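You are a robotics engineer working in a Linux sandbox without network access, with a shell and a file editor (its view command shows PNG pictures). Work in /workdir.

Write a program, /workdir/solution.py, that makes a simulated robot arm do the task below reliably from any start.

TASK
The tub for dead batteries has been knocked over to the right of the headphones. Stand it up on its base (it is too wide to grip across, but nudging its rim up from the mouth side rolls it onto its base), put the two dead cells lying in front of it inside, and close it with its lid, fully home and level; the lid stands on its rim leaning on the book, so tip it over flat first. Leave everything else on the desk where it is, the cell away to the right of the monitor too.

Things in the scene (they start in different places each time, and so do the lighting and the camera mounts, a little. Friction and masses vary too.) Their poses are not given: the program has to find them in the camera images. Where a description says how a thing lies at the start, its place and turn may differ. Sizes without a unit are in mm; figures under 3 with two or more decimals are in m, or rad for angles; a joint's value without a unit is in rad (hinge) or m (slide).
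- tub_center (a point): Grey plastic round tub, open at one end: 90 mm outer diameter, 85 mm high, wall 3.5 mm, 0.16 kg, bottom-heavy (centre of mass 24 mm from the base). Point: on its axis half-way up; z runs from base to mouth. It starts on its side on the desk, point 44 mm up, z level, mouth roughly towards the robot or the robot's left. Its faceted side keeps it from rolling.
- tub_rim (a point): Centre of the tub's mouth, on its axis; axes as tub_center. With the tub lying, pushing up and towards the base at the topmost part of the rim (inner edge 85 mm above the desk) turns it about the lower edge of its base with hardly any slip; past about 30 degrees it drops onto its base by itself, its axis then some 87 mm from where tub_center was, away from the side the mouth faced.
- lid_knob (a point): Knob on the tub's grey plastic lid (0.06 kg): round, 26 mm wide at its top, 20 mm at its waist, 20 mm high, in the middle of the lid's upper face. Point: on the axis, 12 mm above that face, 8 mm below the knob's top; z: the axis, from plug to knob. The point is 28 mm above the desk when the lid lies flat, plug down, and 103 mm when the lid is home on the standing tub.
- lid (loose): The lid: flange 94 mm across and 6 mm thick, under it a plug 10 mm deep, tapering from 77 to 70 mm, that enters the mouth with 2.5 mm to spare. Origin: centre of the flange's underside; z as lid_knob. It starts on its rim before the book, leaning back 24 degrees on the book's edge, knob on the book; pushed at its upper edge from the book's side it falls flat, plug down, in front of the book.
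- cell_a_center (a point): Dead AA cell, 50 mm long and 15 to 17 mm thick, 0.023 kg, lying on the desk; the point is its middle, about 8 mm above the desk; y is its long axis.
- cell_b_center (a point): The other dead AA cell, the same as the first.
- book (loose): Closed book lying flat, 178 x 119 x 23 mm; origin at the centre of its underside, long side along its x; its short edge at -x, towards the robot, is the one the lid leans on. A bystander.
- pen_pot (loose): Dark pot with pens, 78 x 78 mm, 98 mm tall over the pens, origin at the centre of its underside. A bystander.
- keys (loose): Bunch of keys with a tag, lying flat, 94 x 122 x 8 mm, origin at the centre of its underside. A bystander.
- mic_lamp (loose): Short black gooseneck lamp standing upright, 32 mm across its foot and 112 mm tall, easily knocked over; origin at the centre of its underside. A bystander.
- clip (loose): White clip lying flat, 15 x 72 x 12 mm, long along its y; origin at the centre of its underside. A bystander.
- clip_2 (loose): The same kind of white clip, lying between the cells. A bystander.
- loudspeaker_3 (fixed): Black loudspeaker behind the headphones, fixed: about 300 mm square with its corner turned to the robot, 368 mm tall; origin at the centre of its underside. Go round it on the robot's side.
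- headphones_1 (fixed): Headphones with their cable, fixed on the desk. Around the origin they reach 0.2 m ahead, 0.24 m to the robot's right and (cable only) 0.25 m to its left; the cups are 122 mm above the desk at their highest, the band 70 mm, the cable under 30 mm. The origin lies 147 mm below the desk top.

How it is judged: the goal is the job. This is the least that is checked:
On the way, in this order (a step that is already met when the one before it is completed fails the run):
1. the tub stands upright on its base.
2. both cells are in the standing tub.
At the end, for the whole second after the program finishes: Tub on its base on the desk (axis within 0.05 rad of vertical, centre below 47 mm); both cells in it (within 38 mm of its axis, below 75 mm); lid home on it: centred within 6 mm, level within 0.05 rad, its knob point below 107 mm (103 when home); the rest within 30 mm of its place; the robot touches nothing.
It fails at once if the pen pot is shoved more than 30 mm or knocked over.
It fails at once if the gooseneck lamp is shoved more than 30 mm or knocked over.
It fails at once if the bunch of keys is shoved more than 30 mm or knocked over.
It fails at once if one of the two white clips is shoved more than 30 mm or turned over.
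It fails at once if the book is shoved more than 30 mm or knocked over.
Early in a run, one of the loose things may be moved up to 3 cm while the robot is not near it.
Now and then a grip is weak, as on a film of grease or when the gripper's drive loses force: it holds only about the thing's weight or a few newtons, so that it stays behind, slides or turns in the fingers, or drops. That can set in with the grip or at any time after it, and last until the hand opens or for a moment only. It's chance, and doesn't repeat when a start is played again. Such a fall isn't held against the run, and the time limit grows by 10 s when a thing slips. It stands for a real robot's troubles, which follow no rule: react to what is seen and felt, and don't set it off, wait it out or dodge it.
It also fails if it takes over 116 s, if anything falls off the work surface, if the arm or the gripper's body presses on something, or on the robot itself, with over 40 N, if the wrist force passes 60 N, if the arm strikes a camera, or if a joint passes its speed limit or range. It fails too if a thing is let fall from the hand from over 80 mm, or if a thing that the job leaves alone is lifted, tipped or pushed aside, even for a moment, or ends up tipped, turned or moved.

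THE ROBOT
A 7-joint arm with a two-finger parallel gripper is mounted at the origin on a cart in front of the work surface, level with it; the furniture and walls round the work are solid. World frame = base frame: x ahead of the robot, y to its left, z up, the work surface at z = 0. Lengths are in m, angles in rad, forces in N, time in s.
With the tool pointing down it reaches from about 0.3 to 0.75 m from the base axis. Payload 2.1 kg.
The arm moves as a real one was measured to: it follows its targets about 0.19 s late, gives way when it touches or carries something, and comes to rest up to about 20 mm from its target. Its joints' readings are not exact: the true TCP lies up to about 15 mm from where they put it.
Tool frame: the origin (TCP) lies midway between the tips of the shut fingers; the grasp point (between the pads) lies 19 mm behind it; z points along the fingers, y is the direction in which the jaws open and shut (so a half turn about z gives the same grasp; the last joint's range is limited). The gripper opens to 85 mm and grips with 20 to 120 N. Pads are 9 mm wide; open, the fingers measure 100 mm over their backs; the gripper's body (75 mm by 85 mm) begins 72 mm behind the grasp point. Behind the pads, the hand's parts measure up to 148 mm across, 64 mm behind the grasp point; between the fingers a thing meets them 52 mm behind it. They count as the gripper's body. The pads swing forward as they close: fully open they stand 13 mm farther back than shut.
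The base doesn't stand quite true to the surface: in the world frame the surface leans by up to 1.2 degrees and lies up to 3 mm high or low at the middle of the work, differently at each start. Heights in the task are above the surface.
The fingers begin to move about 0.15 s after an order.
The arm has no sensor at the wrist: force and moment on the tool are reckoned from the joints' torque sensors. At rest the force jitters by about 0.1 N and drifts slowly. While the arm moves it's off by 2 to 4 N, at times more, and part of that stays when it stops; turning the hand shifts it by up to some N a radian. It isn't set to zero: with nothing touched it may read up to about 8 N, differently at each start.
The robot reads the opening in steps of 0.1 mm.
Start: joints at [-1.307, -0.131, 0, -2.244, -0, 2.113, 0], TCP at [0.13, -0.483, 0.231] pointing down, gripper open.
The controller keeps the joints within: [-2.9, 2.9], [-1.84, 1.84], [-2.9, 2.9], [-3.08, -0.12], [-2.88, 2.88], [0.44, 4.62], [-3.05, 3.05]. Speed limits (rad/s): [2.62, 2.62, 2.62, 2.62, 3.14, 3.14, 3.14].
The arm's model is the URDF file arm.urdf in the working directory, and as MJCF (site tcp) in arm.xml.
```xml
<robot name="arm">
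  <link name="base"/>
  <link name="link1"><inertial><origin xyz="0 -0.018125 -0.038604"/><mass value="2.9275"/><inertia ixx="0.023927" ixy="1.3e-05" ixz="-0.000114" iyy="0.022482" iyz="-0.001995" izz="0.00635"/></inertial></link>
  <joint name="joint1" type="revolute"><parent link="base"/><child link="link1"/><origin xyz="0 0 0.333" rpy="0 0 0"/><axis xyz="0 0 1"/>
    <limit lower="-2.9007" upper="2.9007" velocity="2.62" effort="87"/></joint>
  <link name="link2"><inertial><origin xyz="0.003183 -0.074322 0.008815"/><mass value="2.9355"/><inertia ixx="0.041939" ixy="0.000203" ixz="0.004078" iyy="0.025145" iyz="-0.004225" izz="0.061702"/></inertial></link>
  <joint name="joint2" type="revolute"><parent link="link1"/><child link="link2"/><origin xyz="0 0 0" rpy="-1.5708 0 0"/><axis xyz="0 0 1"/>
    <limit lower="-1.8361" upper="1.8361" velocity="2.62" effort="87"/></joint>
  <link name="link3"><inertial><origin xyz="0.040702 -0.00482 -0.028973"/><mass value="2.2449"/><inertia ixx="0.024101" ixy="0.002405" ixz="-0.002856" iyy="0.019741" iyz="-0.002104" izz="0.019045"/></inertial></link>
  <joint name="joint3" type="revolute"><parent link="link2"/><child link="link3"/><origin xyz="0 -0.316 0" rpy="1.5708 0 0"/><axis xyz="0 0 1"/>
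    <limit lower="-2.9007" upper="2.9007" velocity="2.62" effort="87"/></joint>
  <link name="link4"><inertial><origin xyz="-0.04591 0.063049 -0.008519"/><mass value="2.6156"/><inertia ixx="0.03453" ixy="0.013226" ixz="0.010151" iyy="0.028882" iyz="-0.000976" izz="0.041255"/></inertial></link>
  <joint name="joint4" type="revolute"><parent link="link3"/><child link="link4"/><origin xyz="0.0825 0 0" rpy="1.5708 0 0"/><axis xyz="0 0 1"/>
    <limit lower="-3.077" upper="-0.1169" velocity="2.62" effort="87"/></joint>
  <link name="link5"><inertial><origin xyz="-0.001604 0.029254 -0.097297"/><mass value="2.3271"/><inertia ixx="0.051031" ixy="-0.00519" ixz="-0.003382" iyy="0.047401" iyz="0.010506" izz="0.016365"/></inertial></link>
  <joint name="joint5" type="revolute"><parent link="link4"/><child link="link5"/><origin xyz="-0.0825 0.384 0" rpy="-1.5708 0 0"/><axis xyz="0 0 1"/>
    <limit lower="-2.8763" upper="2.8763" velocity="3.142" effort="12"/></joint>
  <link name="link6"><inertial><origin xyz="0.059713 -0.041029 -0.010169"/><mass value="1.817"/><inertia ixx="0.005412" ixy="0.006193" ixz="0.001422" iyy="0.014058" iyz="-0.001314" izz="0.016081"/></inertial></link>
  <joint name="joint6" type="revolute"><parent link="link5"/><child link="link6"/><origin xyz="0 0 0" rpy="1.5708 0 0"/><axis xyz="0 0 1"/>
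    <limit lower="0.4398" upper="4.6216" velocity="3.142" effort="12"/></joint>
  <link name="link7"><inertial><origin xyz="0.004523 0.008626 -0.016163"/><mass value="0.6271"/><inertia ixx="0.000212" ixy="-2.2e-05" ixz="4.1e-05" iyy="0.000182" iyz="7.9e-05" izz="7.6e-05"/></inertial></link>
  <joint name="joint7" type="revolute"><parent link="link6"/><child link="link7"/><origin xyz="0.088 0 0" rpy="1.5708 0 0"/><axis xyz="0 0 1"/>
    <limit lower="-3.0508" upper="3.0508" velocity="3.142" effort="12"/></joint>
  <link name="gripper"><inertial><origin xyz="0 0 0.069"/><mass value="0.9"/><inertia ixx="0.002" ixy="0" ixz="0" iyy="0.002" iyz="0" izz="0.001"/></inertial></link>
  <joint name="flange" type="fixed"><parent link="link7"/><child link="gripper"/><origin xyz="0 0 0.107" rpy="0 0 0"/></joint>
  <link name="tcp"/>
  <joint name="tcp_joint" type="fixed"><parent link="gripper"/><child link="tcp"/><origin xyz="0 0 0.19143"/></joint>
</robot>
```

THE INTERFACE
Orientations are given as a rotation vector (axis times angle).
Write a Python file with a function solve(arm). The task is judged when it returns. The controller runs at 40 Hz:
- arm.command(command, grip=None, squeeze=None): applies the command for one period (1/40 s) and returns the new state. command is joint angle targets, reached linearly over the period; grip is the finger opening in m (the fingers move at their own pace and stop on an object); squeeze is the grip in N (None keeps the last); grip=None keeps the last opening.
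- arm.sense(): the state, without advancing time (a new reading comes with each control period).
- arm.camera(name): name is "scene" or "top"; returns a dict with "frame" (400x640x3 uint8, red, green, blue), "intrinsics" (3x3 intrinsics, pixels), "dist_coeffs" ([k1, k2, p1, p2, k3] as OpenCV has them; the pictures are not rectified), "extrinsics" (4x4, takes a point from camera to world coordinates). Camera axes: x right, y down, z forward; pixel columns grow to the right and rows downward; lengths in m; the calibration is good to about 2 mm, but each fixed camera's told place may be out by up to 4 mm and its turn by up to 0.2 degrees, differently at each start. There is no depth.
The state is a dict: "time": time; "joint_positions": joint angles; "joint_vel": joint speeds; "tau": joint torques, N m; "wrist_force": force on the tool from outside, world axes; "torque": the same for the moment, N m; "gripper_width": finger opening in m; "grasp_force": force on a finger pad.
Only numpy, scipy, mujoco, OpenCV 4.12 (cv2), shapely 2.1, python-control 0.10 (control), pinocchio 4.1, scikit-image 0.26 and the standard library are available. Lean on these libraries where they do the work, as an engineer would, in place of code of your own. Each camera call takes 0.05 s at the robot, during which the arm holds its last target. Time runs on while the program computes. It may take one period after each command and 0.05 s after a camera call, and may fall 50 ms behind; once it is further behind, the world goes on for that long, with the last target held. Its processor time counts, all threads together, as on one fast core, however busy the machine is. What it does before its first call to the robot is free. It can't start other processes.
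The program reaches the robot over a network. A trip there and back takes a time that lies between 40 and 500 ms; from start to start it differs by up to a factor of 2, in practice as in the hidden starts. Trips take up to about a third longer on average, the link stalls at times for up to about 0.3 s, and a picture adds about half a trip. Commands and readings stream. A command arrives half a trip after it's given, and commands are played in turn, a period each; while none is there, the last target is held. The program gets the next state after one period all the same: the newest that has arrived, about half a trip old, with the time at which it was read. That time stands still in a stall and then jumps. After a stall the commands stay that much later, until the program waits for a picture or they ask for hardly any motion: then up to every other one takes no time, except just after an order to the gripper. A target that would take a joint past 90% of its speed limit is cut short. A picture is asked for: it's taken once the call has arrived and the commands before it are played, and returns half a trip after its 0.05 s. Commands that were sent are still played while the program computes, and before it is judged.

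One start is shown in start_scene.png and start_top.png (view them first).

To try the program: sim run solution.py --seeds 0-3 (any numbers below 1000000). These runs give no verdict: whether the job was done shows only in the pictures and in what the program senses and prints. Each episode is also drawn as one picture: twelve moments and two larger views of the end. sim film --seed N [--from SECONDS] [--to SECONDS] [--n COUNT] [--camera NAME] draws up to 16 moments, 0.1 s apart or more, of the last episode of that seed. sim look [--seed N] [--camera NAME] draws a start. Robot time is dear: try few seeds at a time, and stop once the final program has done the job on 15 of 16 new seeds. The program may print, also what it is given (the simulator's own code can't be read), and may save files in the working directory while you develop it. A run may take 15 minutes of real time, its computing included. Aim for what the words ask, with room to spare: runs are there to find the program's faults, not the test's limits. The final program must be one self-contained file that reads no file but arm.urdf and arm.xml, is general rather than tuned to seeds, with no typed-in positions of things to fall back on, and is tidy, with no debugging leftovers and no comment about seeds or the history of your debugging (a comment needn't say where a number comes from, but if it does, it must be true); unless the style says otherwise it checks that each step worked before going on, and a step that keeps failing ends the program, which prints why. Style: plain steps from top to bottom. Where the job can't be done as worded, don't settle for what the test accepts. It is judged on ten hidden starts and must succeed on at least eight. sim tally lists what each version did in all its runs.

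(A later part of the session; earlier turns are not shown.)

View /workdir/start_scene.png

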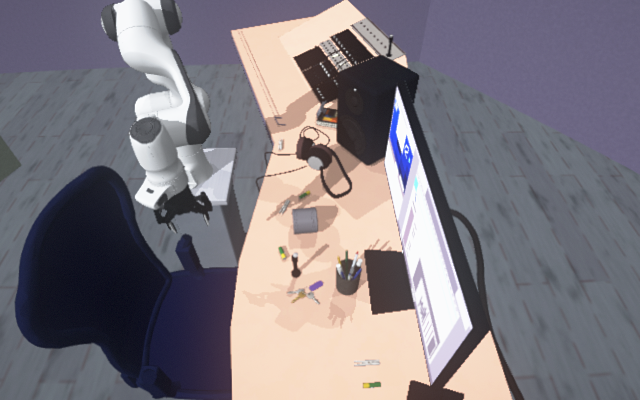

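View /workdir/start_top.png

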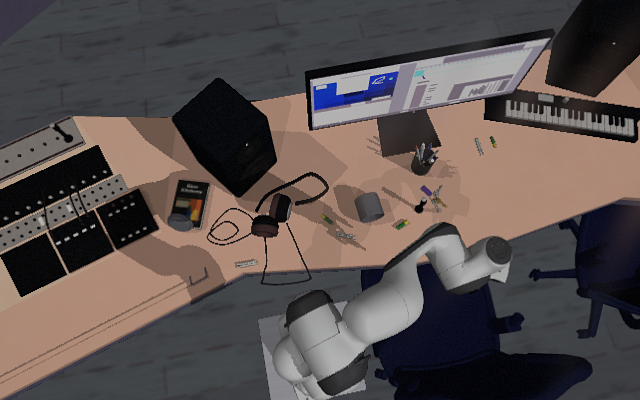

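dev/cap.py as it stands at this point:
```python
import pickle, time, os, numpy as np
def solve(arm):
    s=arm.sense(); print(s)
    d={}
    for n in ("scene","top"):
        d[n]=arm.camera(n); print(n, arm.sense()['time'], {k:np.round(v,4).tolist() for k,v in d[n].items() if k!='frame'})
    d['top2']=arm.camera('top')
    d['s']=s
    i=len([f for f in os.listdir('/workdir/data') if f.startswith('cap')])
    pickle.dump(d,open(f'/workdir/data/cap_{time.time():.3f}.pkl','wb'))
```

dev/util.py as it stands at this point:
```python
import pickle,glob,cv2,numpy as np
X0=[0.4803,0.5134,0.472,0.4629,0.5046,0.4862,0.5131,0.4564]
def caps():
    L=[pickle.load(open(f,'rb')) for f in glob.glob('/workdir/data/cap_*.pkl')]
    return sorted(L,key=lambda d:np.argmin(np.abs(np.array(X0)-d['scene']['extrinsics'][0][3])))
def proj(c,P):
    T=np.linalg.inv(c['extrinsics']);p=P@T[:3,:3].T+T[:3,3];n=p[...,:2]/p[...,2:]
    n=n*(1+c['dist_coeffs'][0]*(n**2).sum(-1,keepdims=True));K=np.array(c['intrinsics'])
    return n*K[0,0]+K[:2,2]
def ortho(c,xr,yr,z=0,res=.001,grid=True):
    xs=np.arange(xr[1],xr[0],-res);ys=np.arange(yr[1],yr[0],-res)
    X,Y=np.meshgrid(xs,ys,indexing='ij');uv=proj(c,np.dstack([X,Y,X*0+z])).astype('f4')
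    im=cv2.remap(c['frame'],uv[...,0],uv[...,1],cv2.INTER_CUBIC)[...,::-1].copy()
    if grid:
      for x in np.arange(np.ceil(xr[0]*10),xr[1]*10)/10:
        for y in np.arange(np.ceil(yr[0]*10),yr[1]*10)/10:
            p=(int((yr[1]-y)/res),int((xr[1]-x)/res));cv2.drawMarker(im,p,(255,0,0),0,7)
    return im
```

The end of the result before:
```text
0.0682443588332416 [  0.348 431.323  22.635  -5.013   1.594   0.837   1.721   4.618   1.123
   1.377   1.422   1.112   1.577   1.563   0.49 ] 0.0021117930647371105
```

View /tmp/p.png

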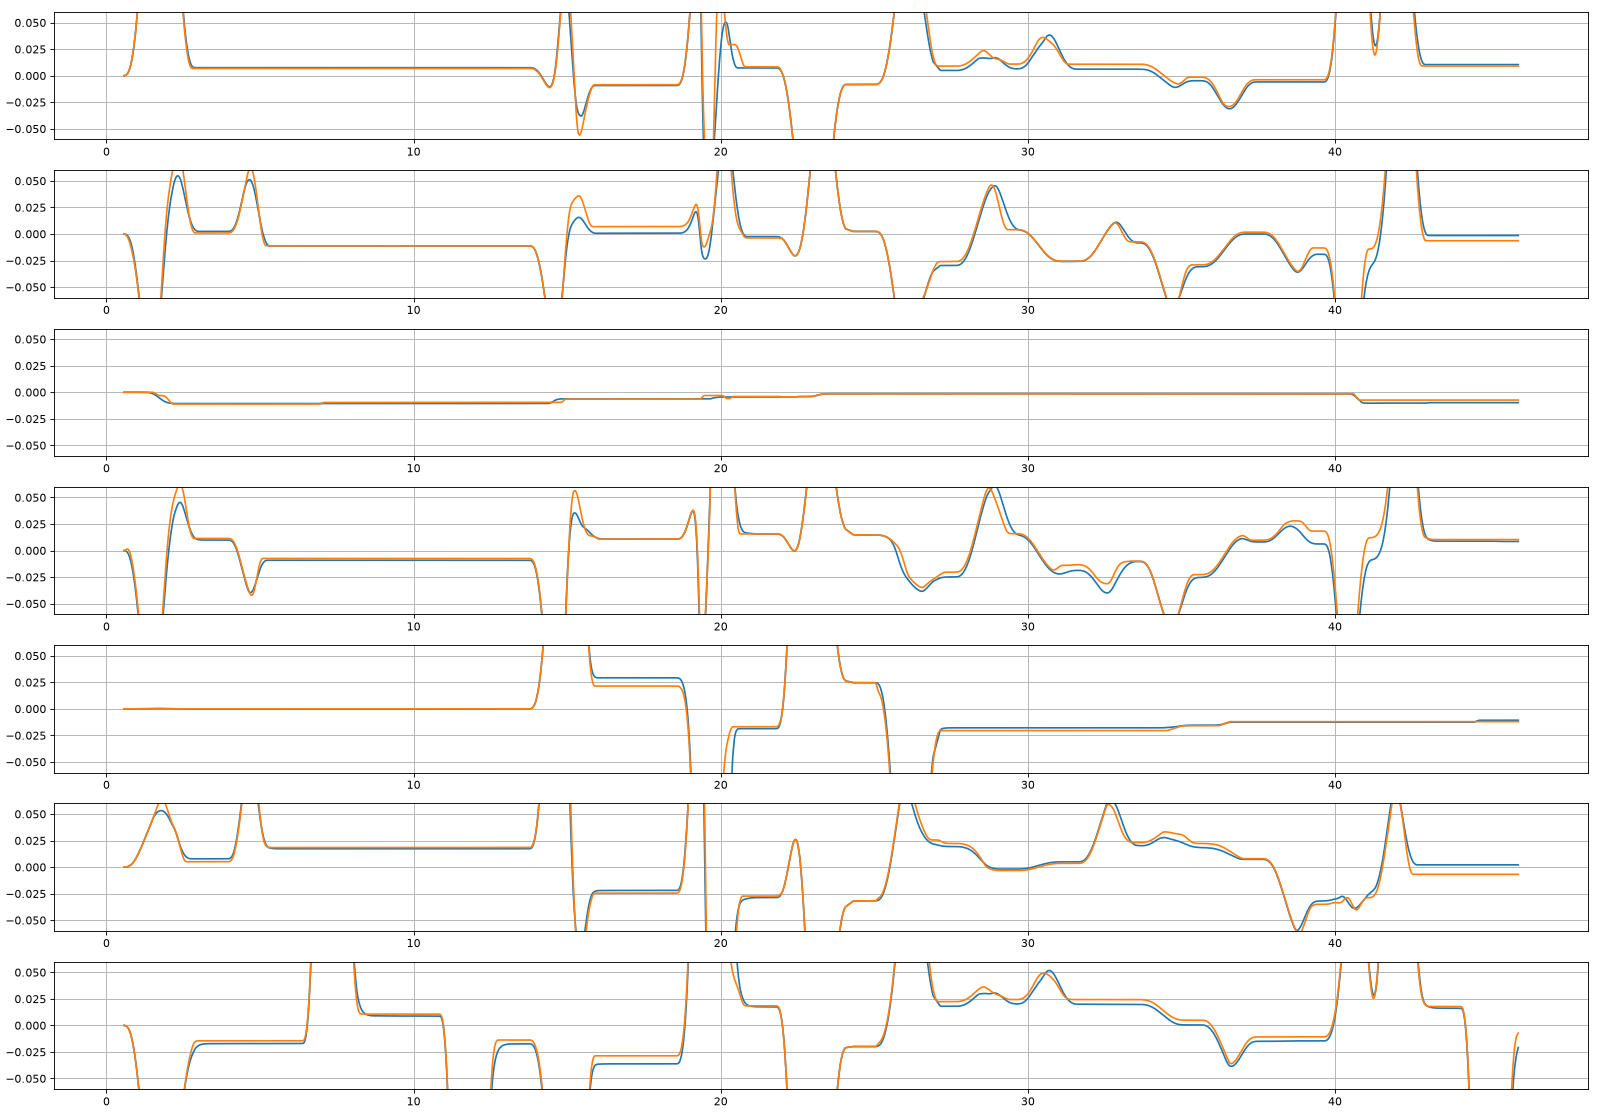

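```bash
cd /workdir; sed -i 's/; print(s)//; s/; print(n, arm.*$//; s/cap_{/capb_{/' dev/cap.py; sim run dev/cap.py --seeds 8-19 | tail -1; cd dev; cat >> util.py <<'E'
def allcaps(): return caps()+[pickle.load(open(f,'rb')) for f in sorted(glob.glob('/workdir/data/capb_*.pkl'))]
def ray(c,uv):
    n=cv2.undistortPoints(np.array([[uv]],float),np.array(c['intrinsics']),np.array(c['dist_coeffs']))[0,0];E=np.array(c['extrinsics']);d=E[:3,:3]@np.r_[n,1];return E[:3,3],d/np.linalg.norm(d)
def tri(a,ua,b,ub):
    A=0;B=0
    for o,d in(ray(a,ua),ray(b,ub)):P=np.eye(3)-np.outer(d,d);A=A+P;B=B+P@o
    return np.linalg.solve(A,B)
E
python -c "
from util import *
C=allcaps()
ims=[ortho(d['top'],(.22,.72),(-.6,.5),res=.0018) for d in C[8:]]
cv2.imwrite(f'/tmp/o0.png',np.vstack([np.hstack(ims[i:i+3]) for i in range(0,12,3)]))
ims=[ortho(d['scene'],(.22,.72),(-.6,.5),res=.0018) for d in C[8:]]
cv2.imwrite(f'/tmp/o1.png',np.vstack([np.hstack(ims[i:i+3]) for i in range(0,12,3)]))
cv2.imwrite('/tmp/o2.png',cv2.resize(np.vstack([C[0]['top']['frame'],C[0]['scene']['frame']])[...,::-1],None,fx=2,fy=2))
"
```

View /tmp/o0.png

View /tmp/o1.png

View /tmp/o2.png

```text
12 run
```

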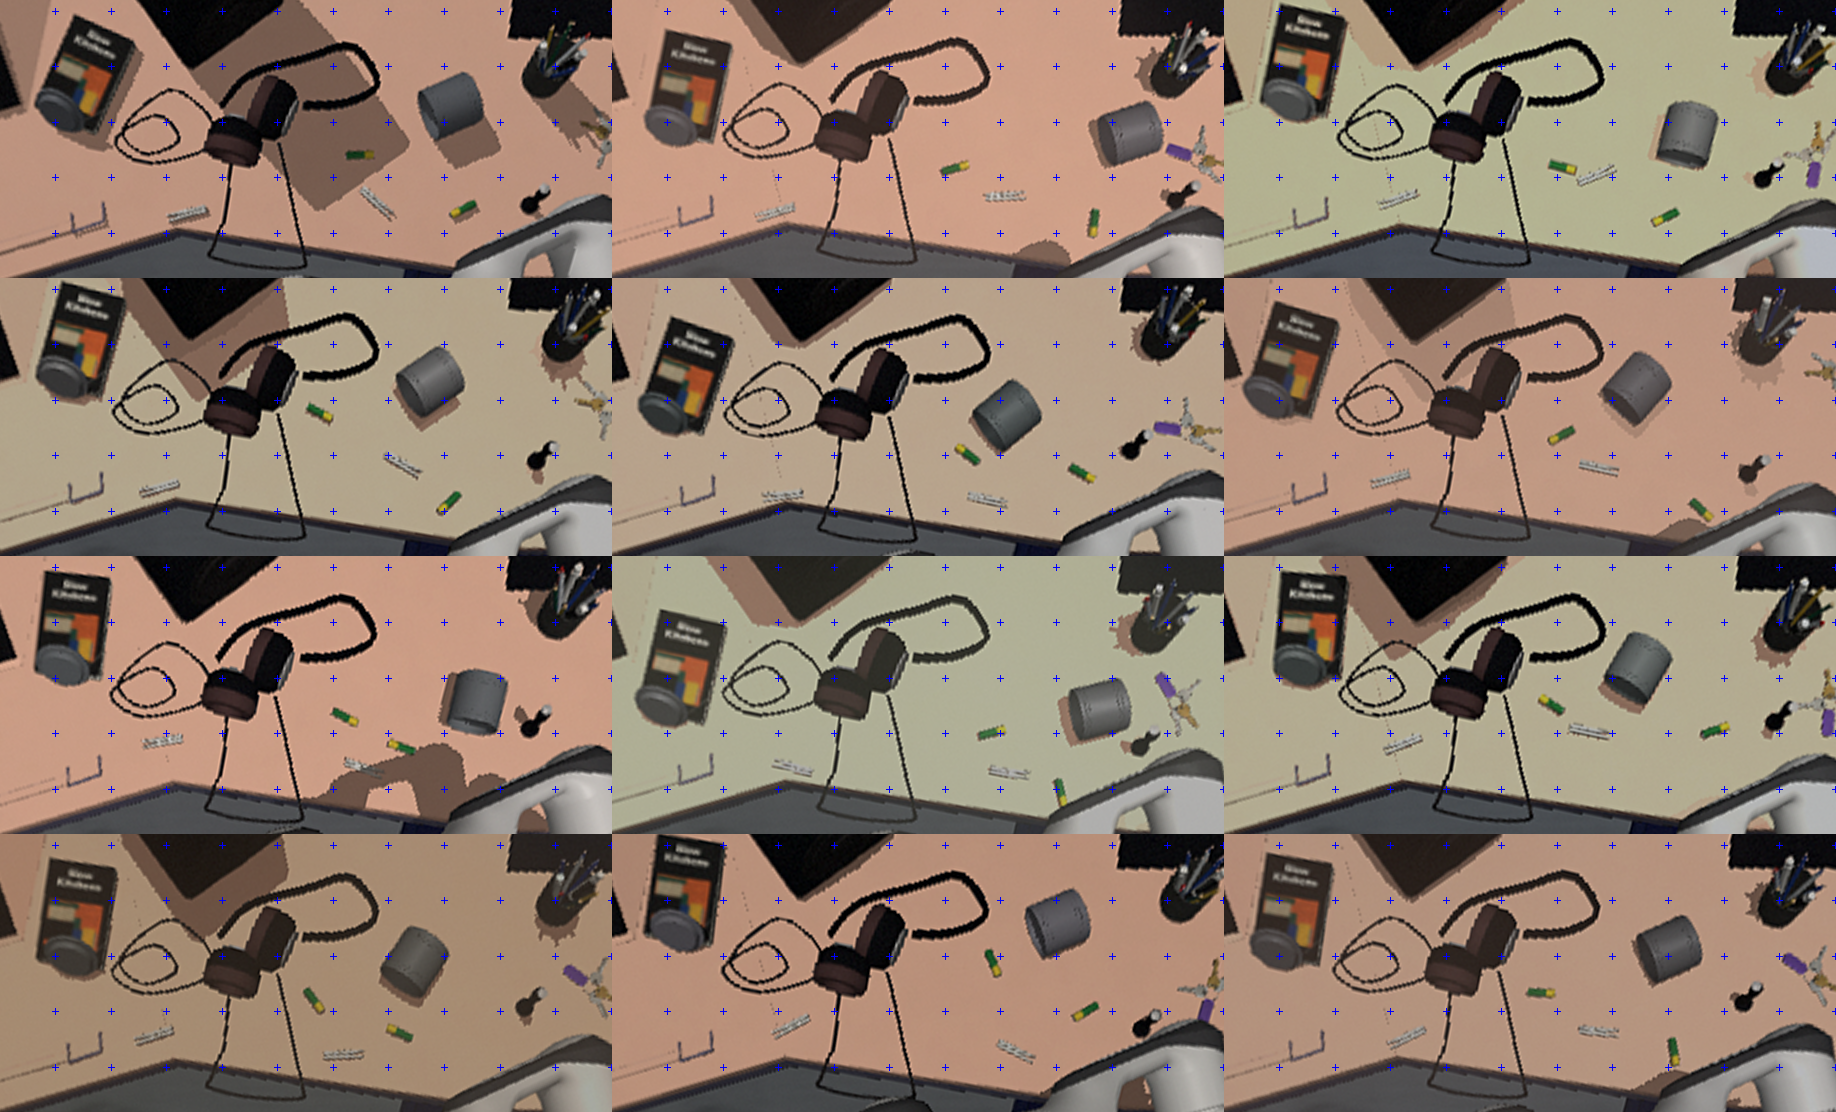

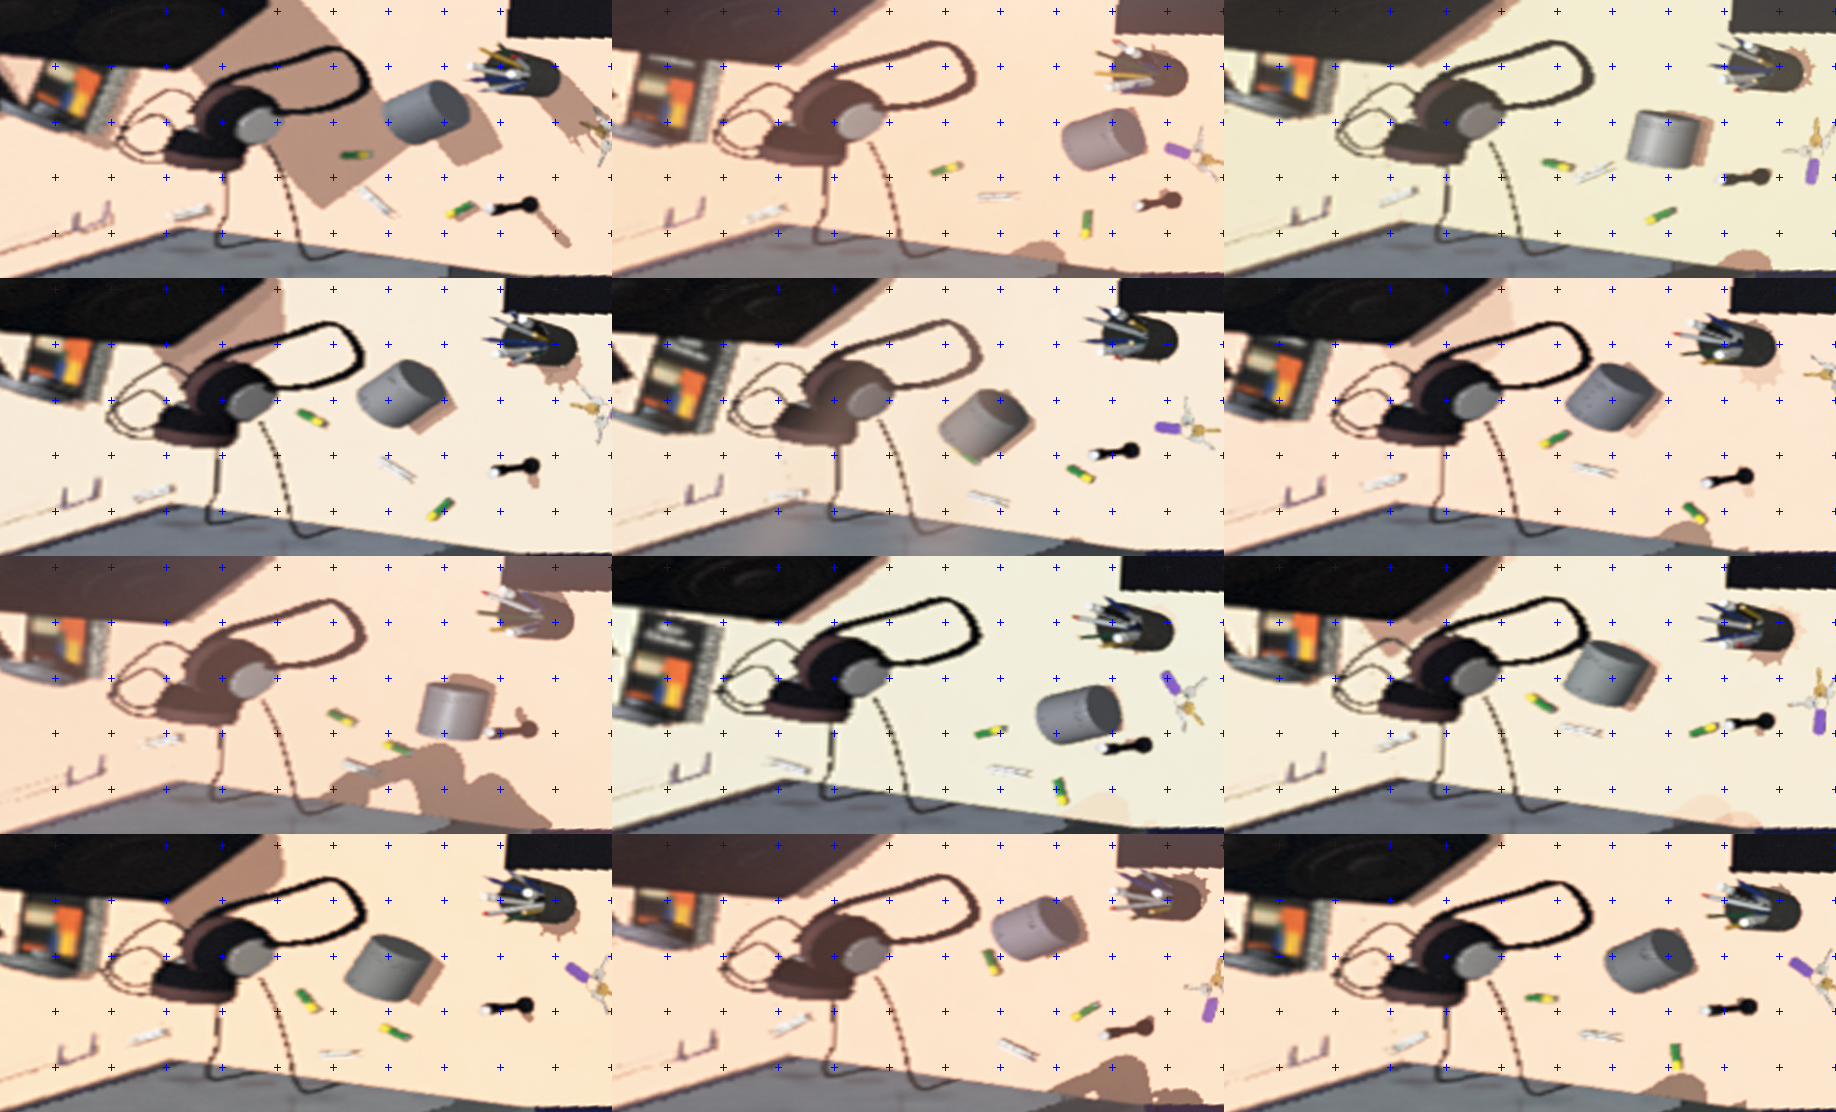

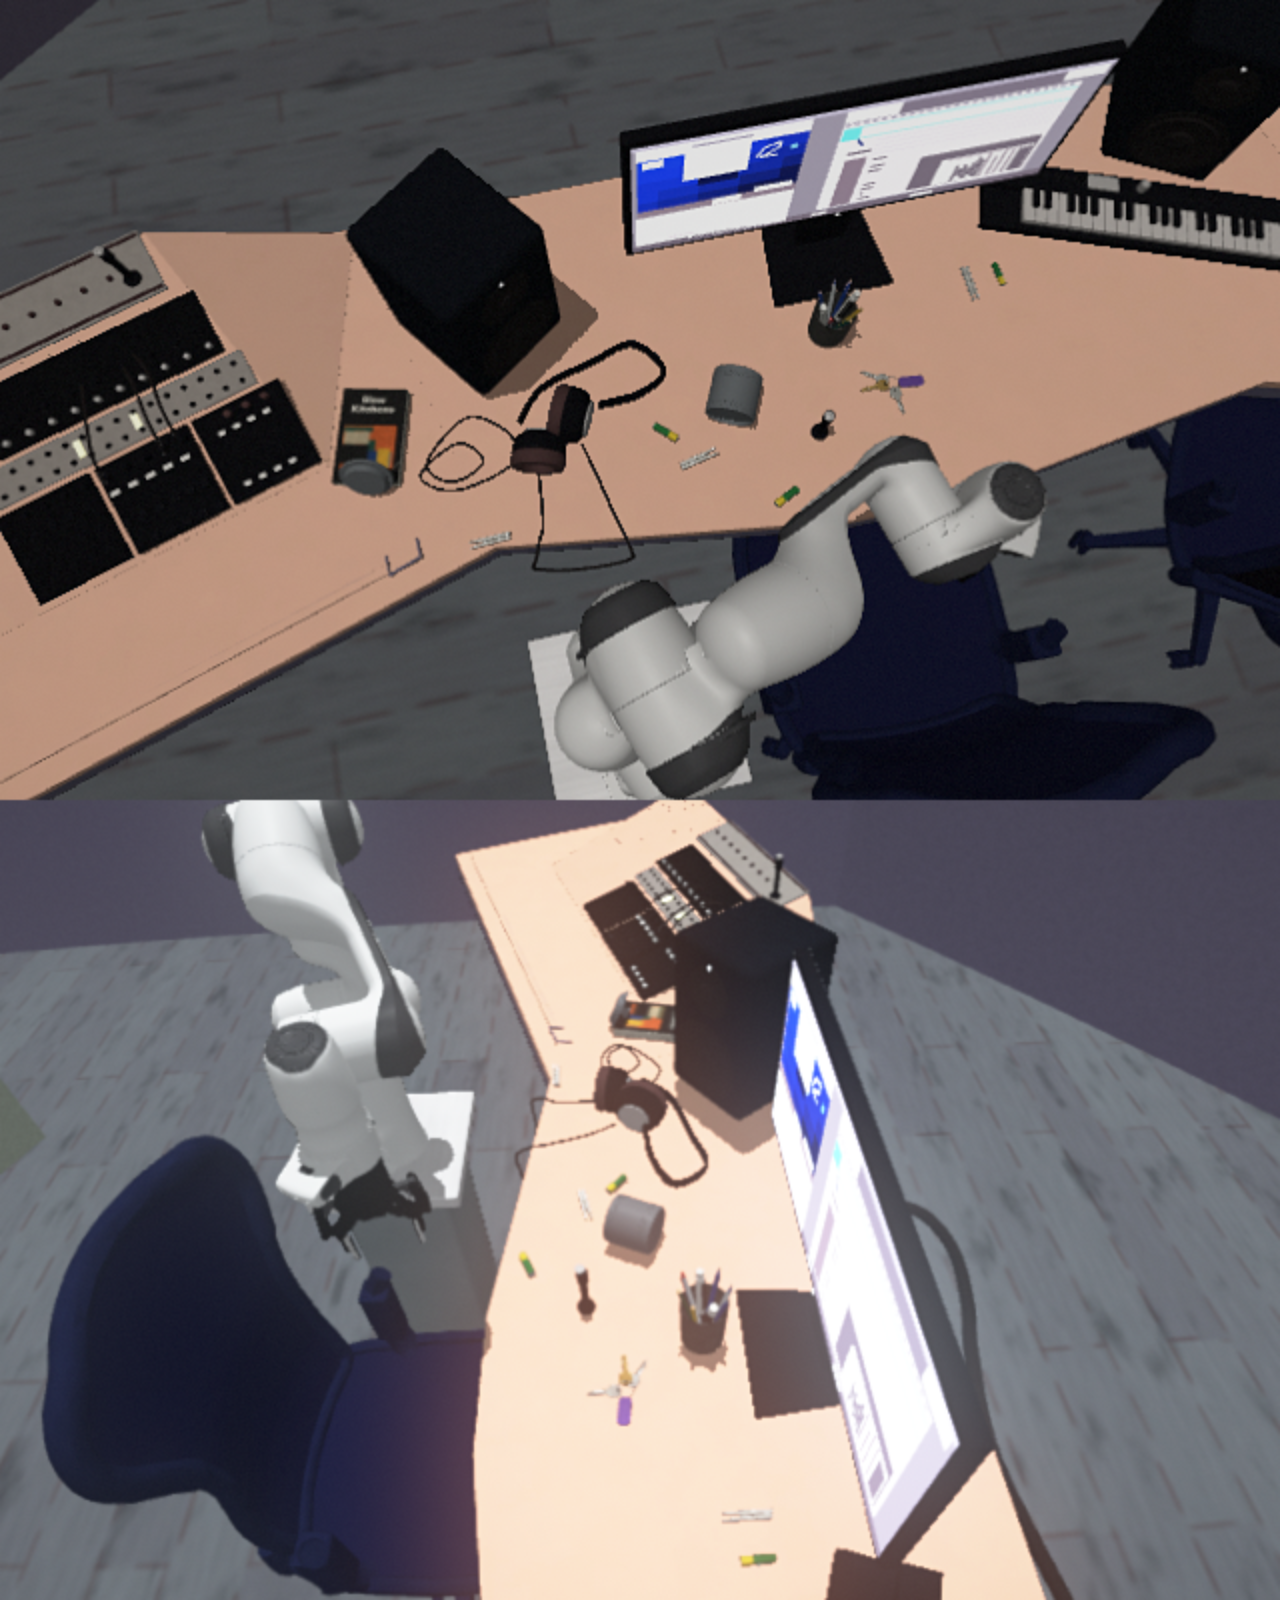

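```bash
cd /workdir/dev; cat > v6.py <<'E'
from util import *
C=allcaps();d=C[0]
for a,b in(((632,250),(773,305)),((630,137),(795,160)),((1117,60),(958,645)),((1037,175),(880,750))):print(tri(d['top'],np.array(a)/2,d['scene'],np.array(b)/2).round(3))
def feats(c):
    im=ortho(c,(.27,.72),(-.6,.5),res=.003,grid=False)[...,::-1].astype('f4')
    L=im.mean(2);b=np.median(im[L<np.percentile(L,4)],0);w=np.median(im[L>np.percentile(L,50)],0)
    n=im-b;v=n.sum(2)/(w-b).sum();ch=(n[...,0]-n[...,2])/(n.mean(2)+10)
    gr=(n[...,1]-np.maximum(n[...,0],n[...,2]))/(n.mean(2)+10);ye=(n[...,1]-n[...,2]*.5-n[...,0]*.5)/(n.mean(2)+10)
    print(b.round(),w.round())
    u=lambda x,a,b:cv2.applyColorMap(np.uint8(np.clip((x-a)/(b-a),0,1)*255),cv2.COLORMAP_TURBO)
    return np.hstack([np.uint8(im[...,::-1]),u(v,0,1.1),u(ch,-.3,.6),u(ye,-.1,.5),u((n[...,1]-n[...,2])/(n.mean(2)+10),-.2,1)])
for n in('top','scene'):cv2.imwrite(f'/tmp/{n}.png',np.vstack([feats(C[i][n]) for i in(4,6,8,9,12,13,14,15,17,18)]))
E
python v6.py
```

View /tmp/top.png

View /tmp/scene.png

```text
[ 0.741 -0.158  0.198]
[ 0.752 -0.167  0.495]
[ 0.744 -0.914  0.476]
[ 0.74  -0.906  0.174]
[2. 2. 4.] [178. 179. 152.]
[29. 26. 23.] [153. 150. 131.]
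[3. 3. 4.] [188. 147. 127.]
[26. 22. 22.] [206. 159. 136.]
[2. 2. 3.] [184. 163. 140.]
[35. 27. 23.] [191. 152. 130.]
[4. 5. 7.] [203. 157. 134.]
[37. 36. 30.] [176. 175. 150.]
[30. 23. 19.] [166. 140. 114.]
[3. 4. 5.] [185. 145. 122.]
[43. 40. 37.] [242. 238. 216.]
[49. 43. 41.] [245. 236. 218.]
[14. 15. 19.] [252. 229. 205.]
[71. 52. 53.] [252. 227. 199.]
[16. 15. 16.] [248. 234. 215.]
[13. 15. 18.] [252. 231. 209.]
[75. 57. 57.] [251. 228. 203.]
[ 9. 10. 13.] [241. 238. 220.]
[13. 14. 17.] [252. 232. 202.]
[57. 43. 43.] [253. 229. 204.]
/workdir/dev/v6.py:7: RuntimeWarning: divide by zero encountered in divide
  n=im-b;v=n.sum(2)/(w-b).sum();ch=(n[...,0]-n[...,2])/(n.mean(2)+10)
/workdir/dev/v6.py:8: RuntimeWarning: divide by zero encountered in divide
  gr=(n[...,1]-np.maximum(n[...,0],n[...,2]))/(n.mean(2)+10);ye=(n[...,1]-n[...,2]*.5-n[...,0]*.5)/(n.mean(2)+10)
/workdir/dev/v6.py:8: RuntimeWarning: invalid value encountered in divide
  gr=(n[...,1]-np.maximum(n[...,0],n[...,2]))/(n.mean(2)+10);ye=(n[...,1]-n[...,2]*.5-n[...,0]*.5)/(n.mean(2)+10)
/workdir/dev/v6.py:10: RuntimeWarning: invalid value encountered in cast
  u=lambda x,a,b:cv2.applyColorMap(np.uint8(np.clip((x-a)/(b-a),0,1)*255),cv2.COLORMAP_TURBO)
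/workdir/dev/v6.py:11: RuntimeWarning: divide by zero encountered in divide
  return np.hstack([np.uint8(im[...,::-1]),u(v,0,1.1),u(ch,-.3,.6),u(ye,-.1,.5),u((n[...,1]-n[...,2])/(n.mean(2)+10),-.2,1)])
/workdir/dev/v6.py:7: RuntimeWarning: invalid value encountered in divide
  n=im-b;v=n.sum(2)/(w-b).sum();ch=(n[...,0]-n[...,2])/(n.mean(2)+10)
/workdir/dev/v6.py:11: RuntimeWarning: invalid value encountered in divide
  return np.hstack([np.uint8(im[...,::-1]),u(v,0,1.1),u(ch,-.3,.6),u(ye,-.1,.5),u((n[...,1]-n[...,2])/(n.mean(2)+10),-.2,1)])
```

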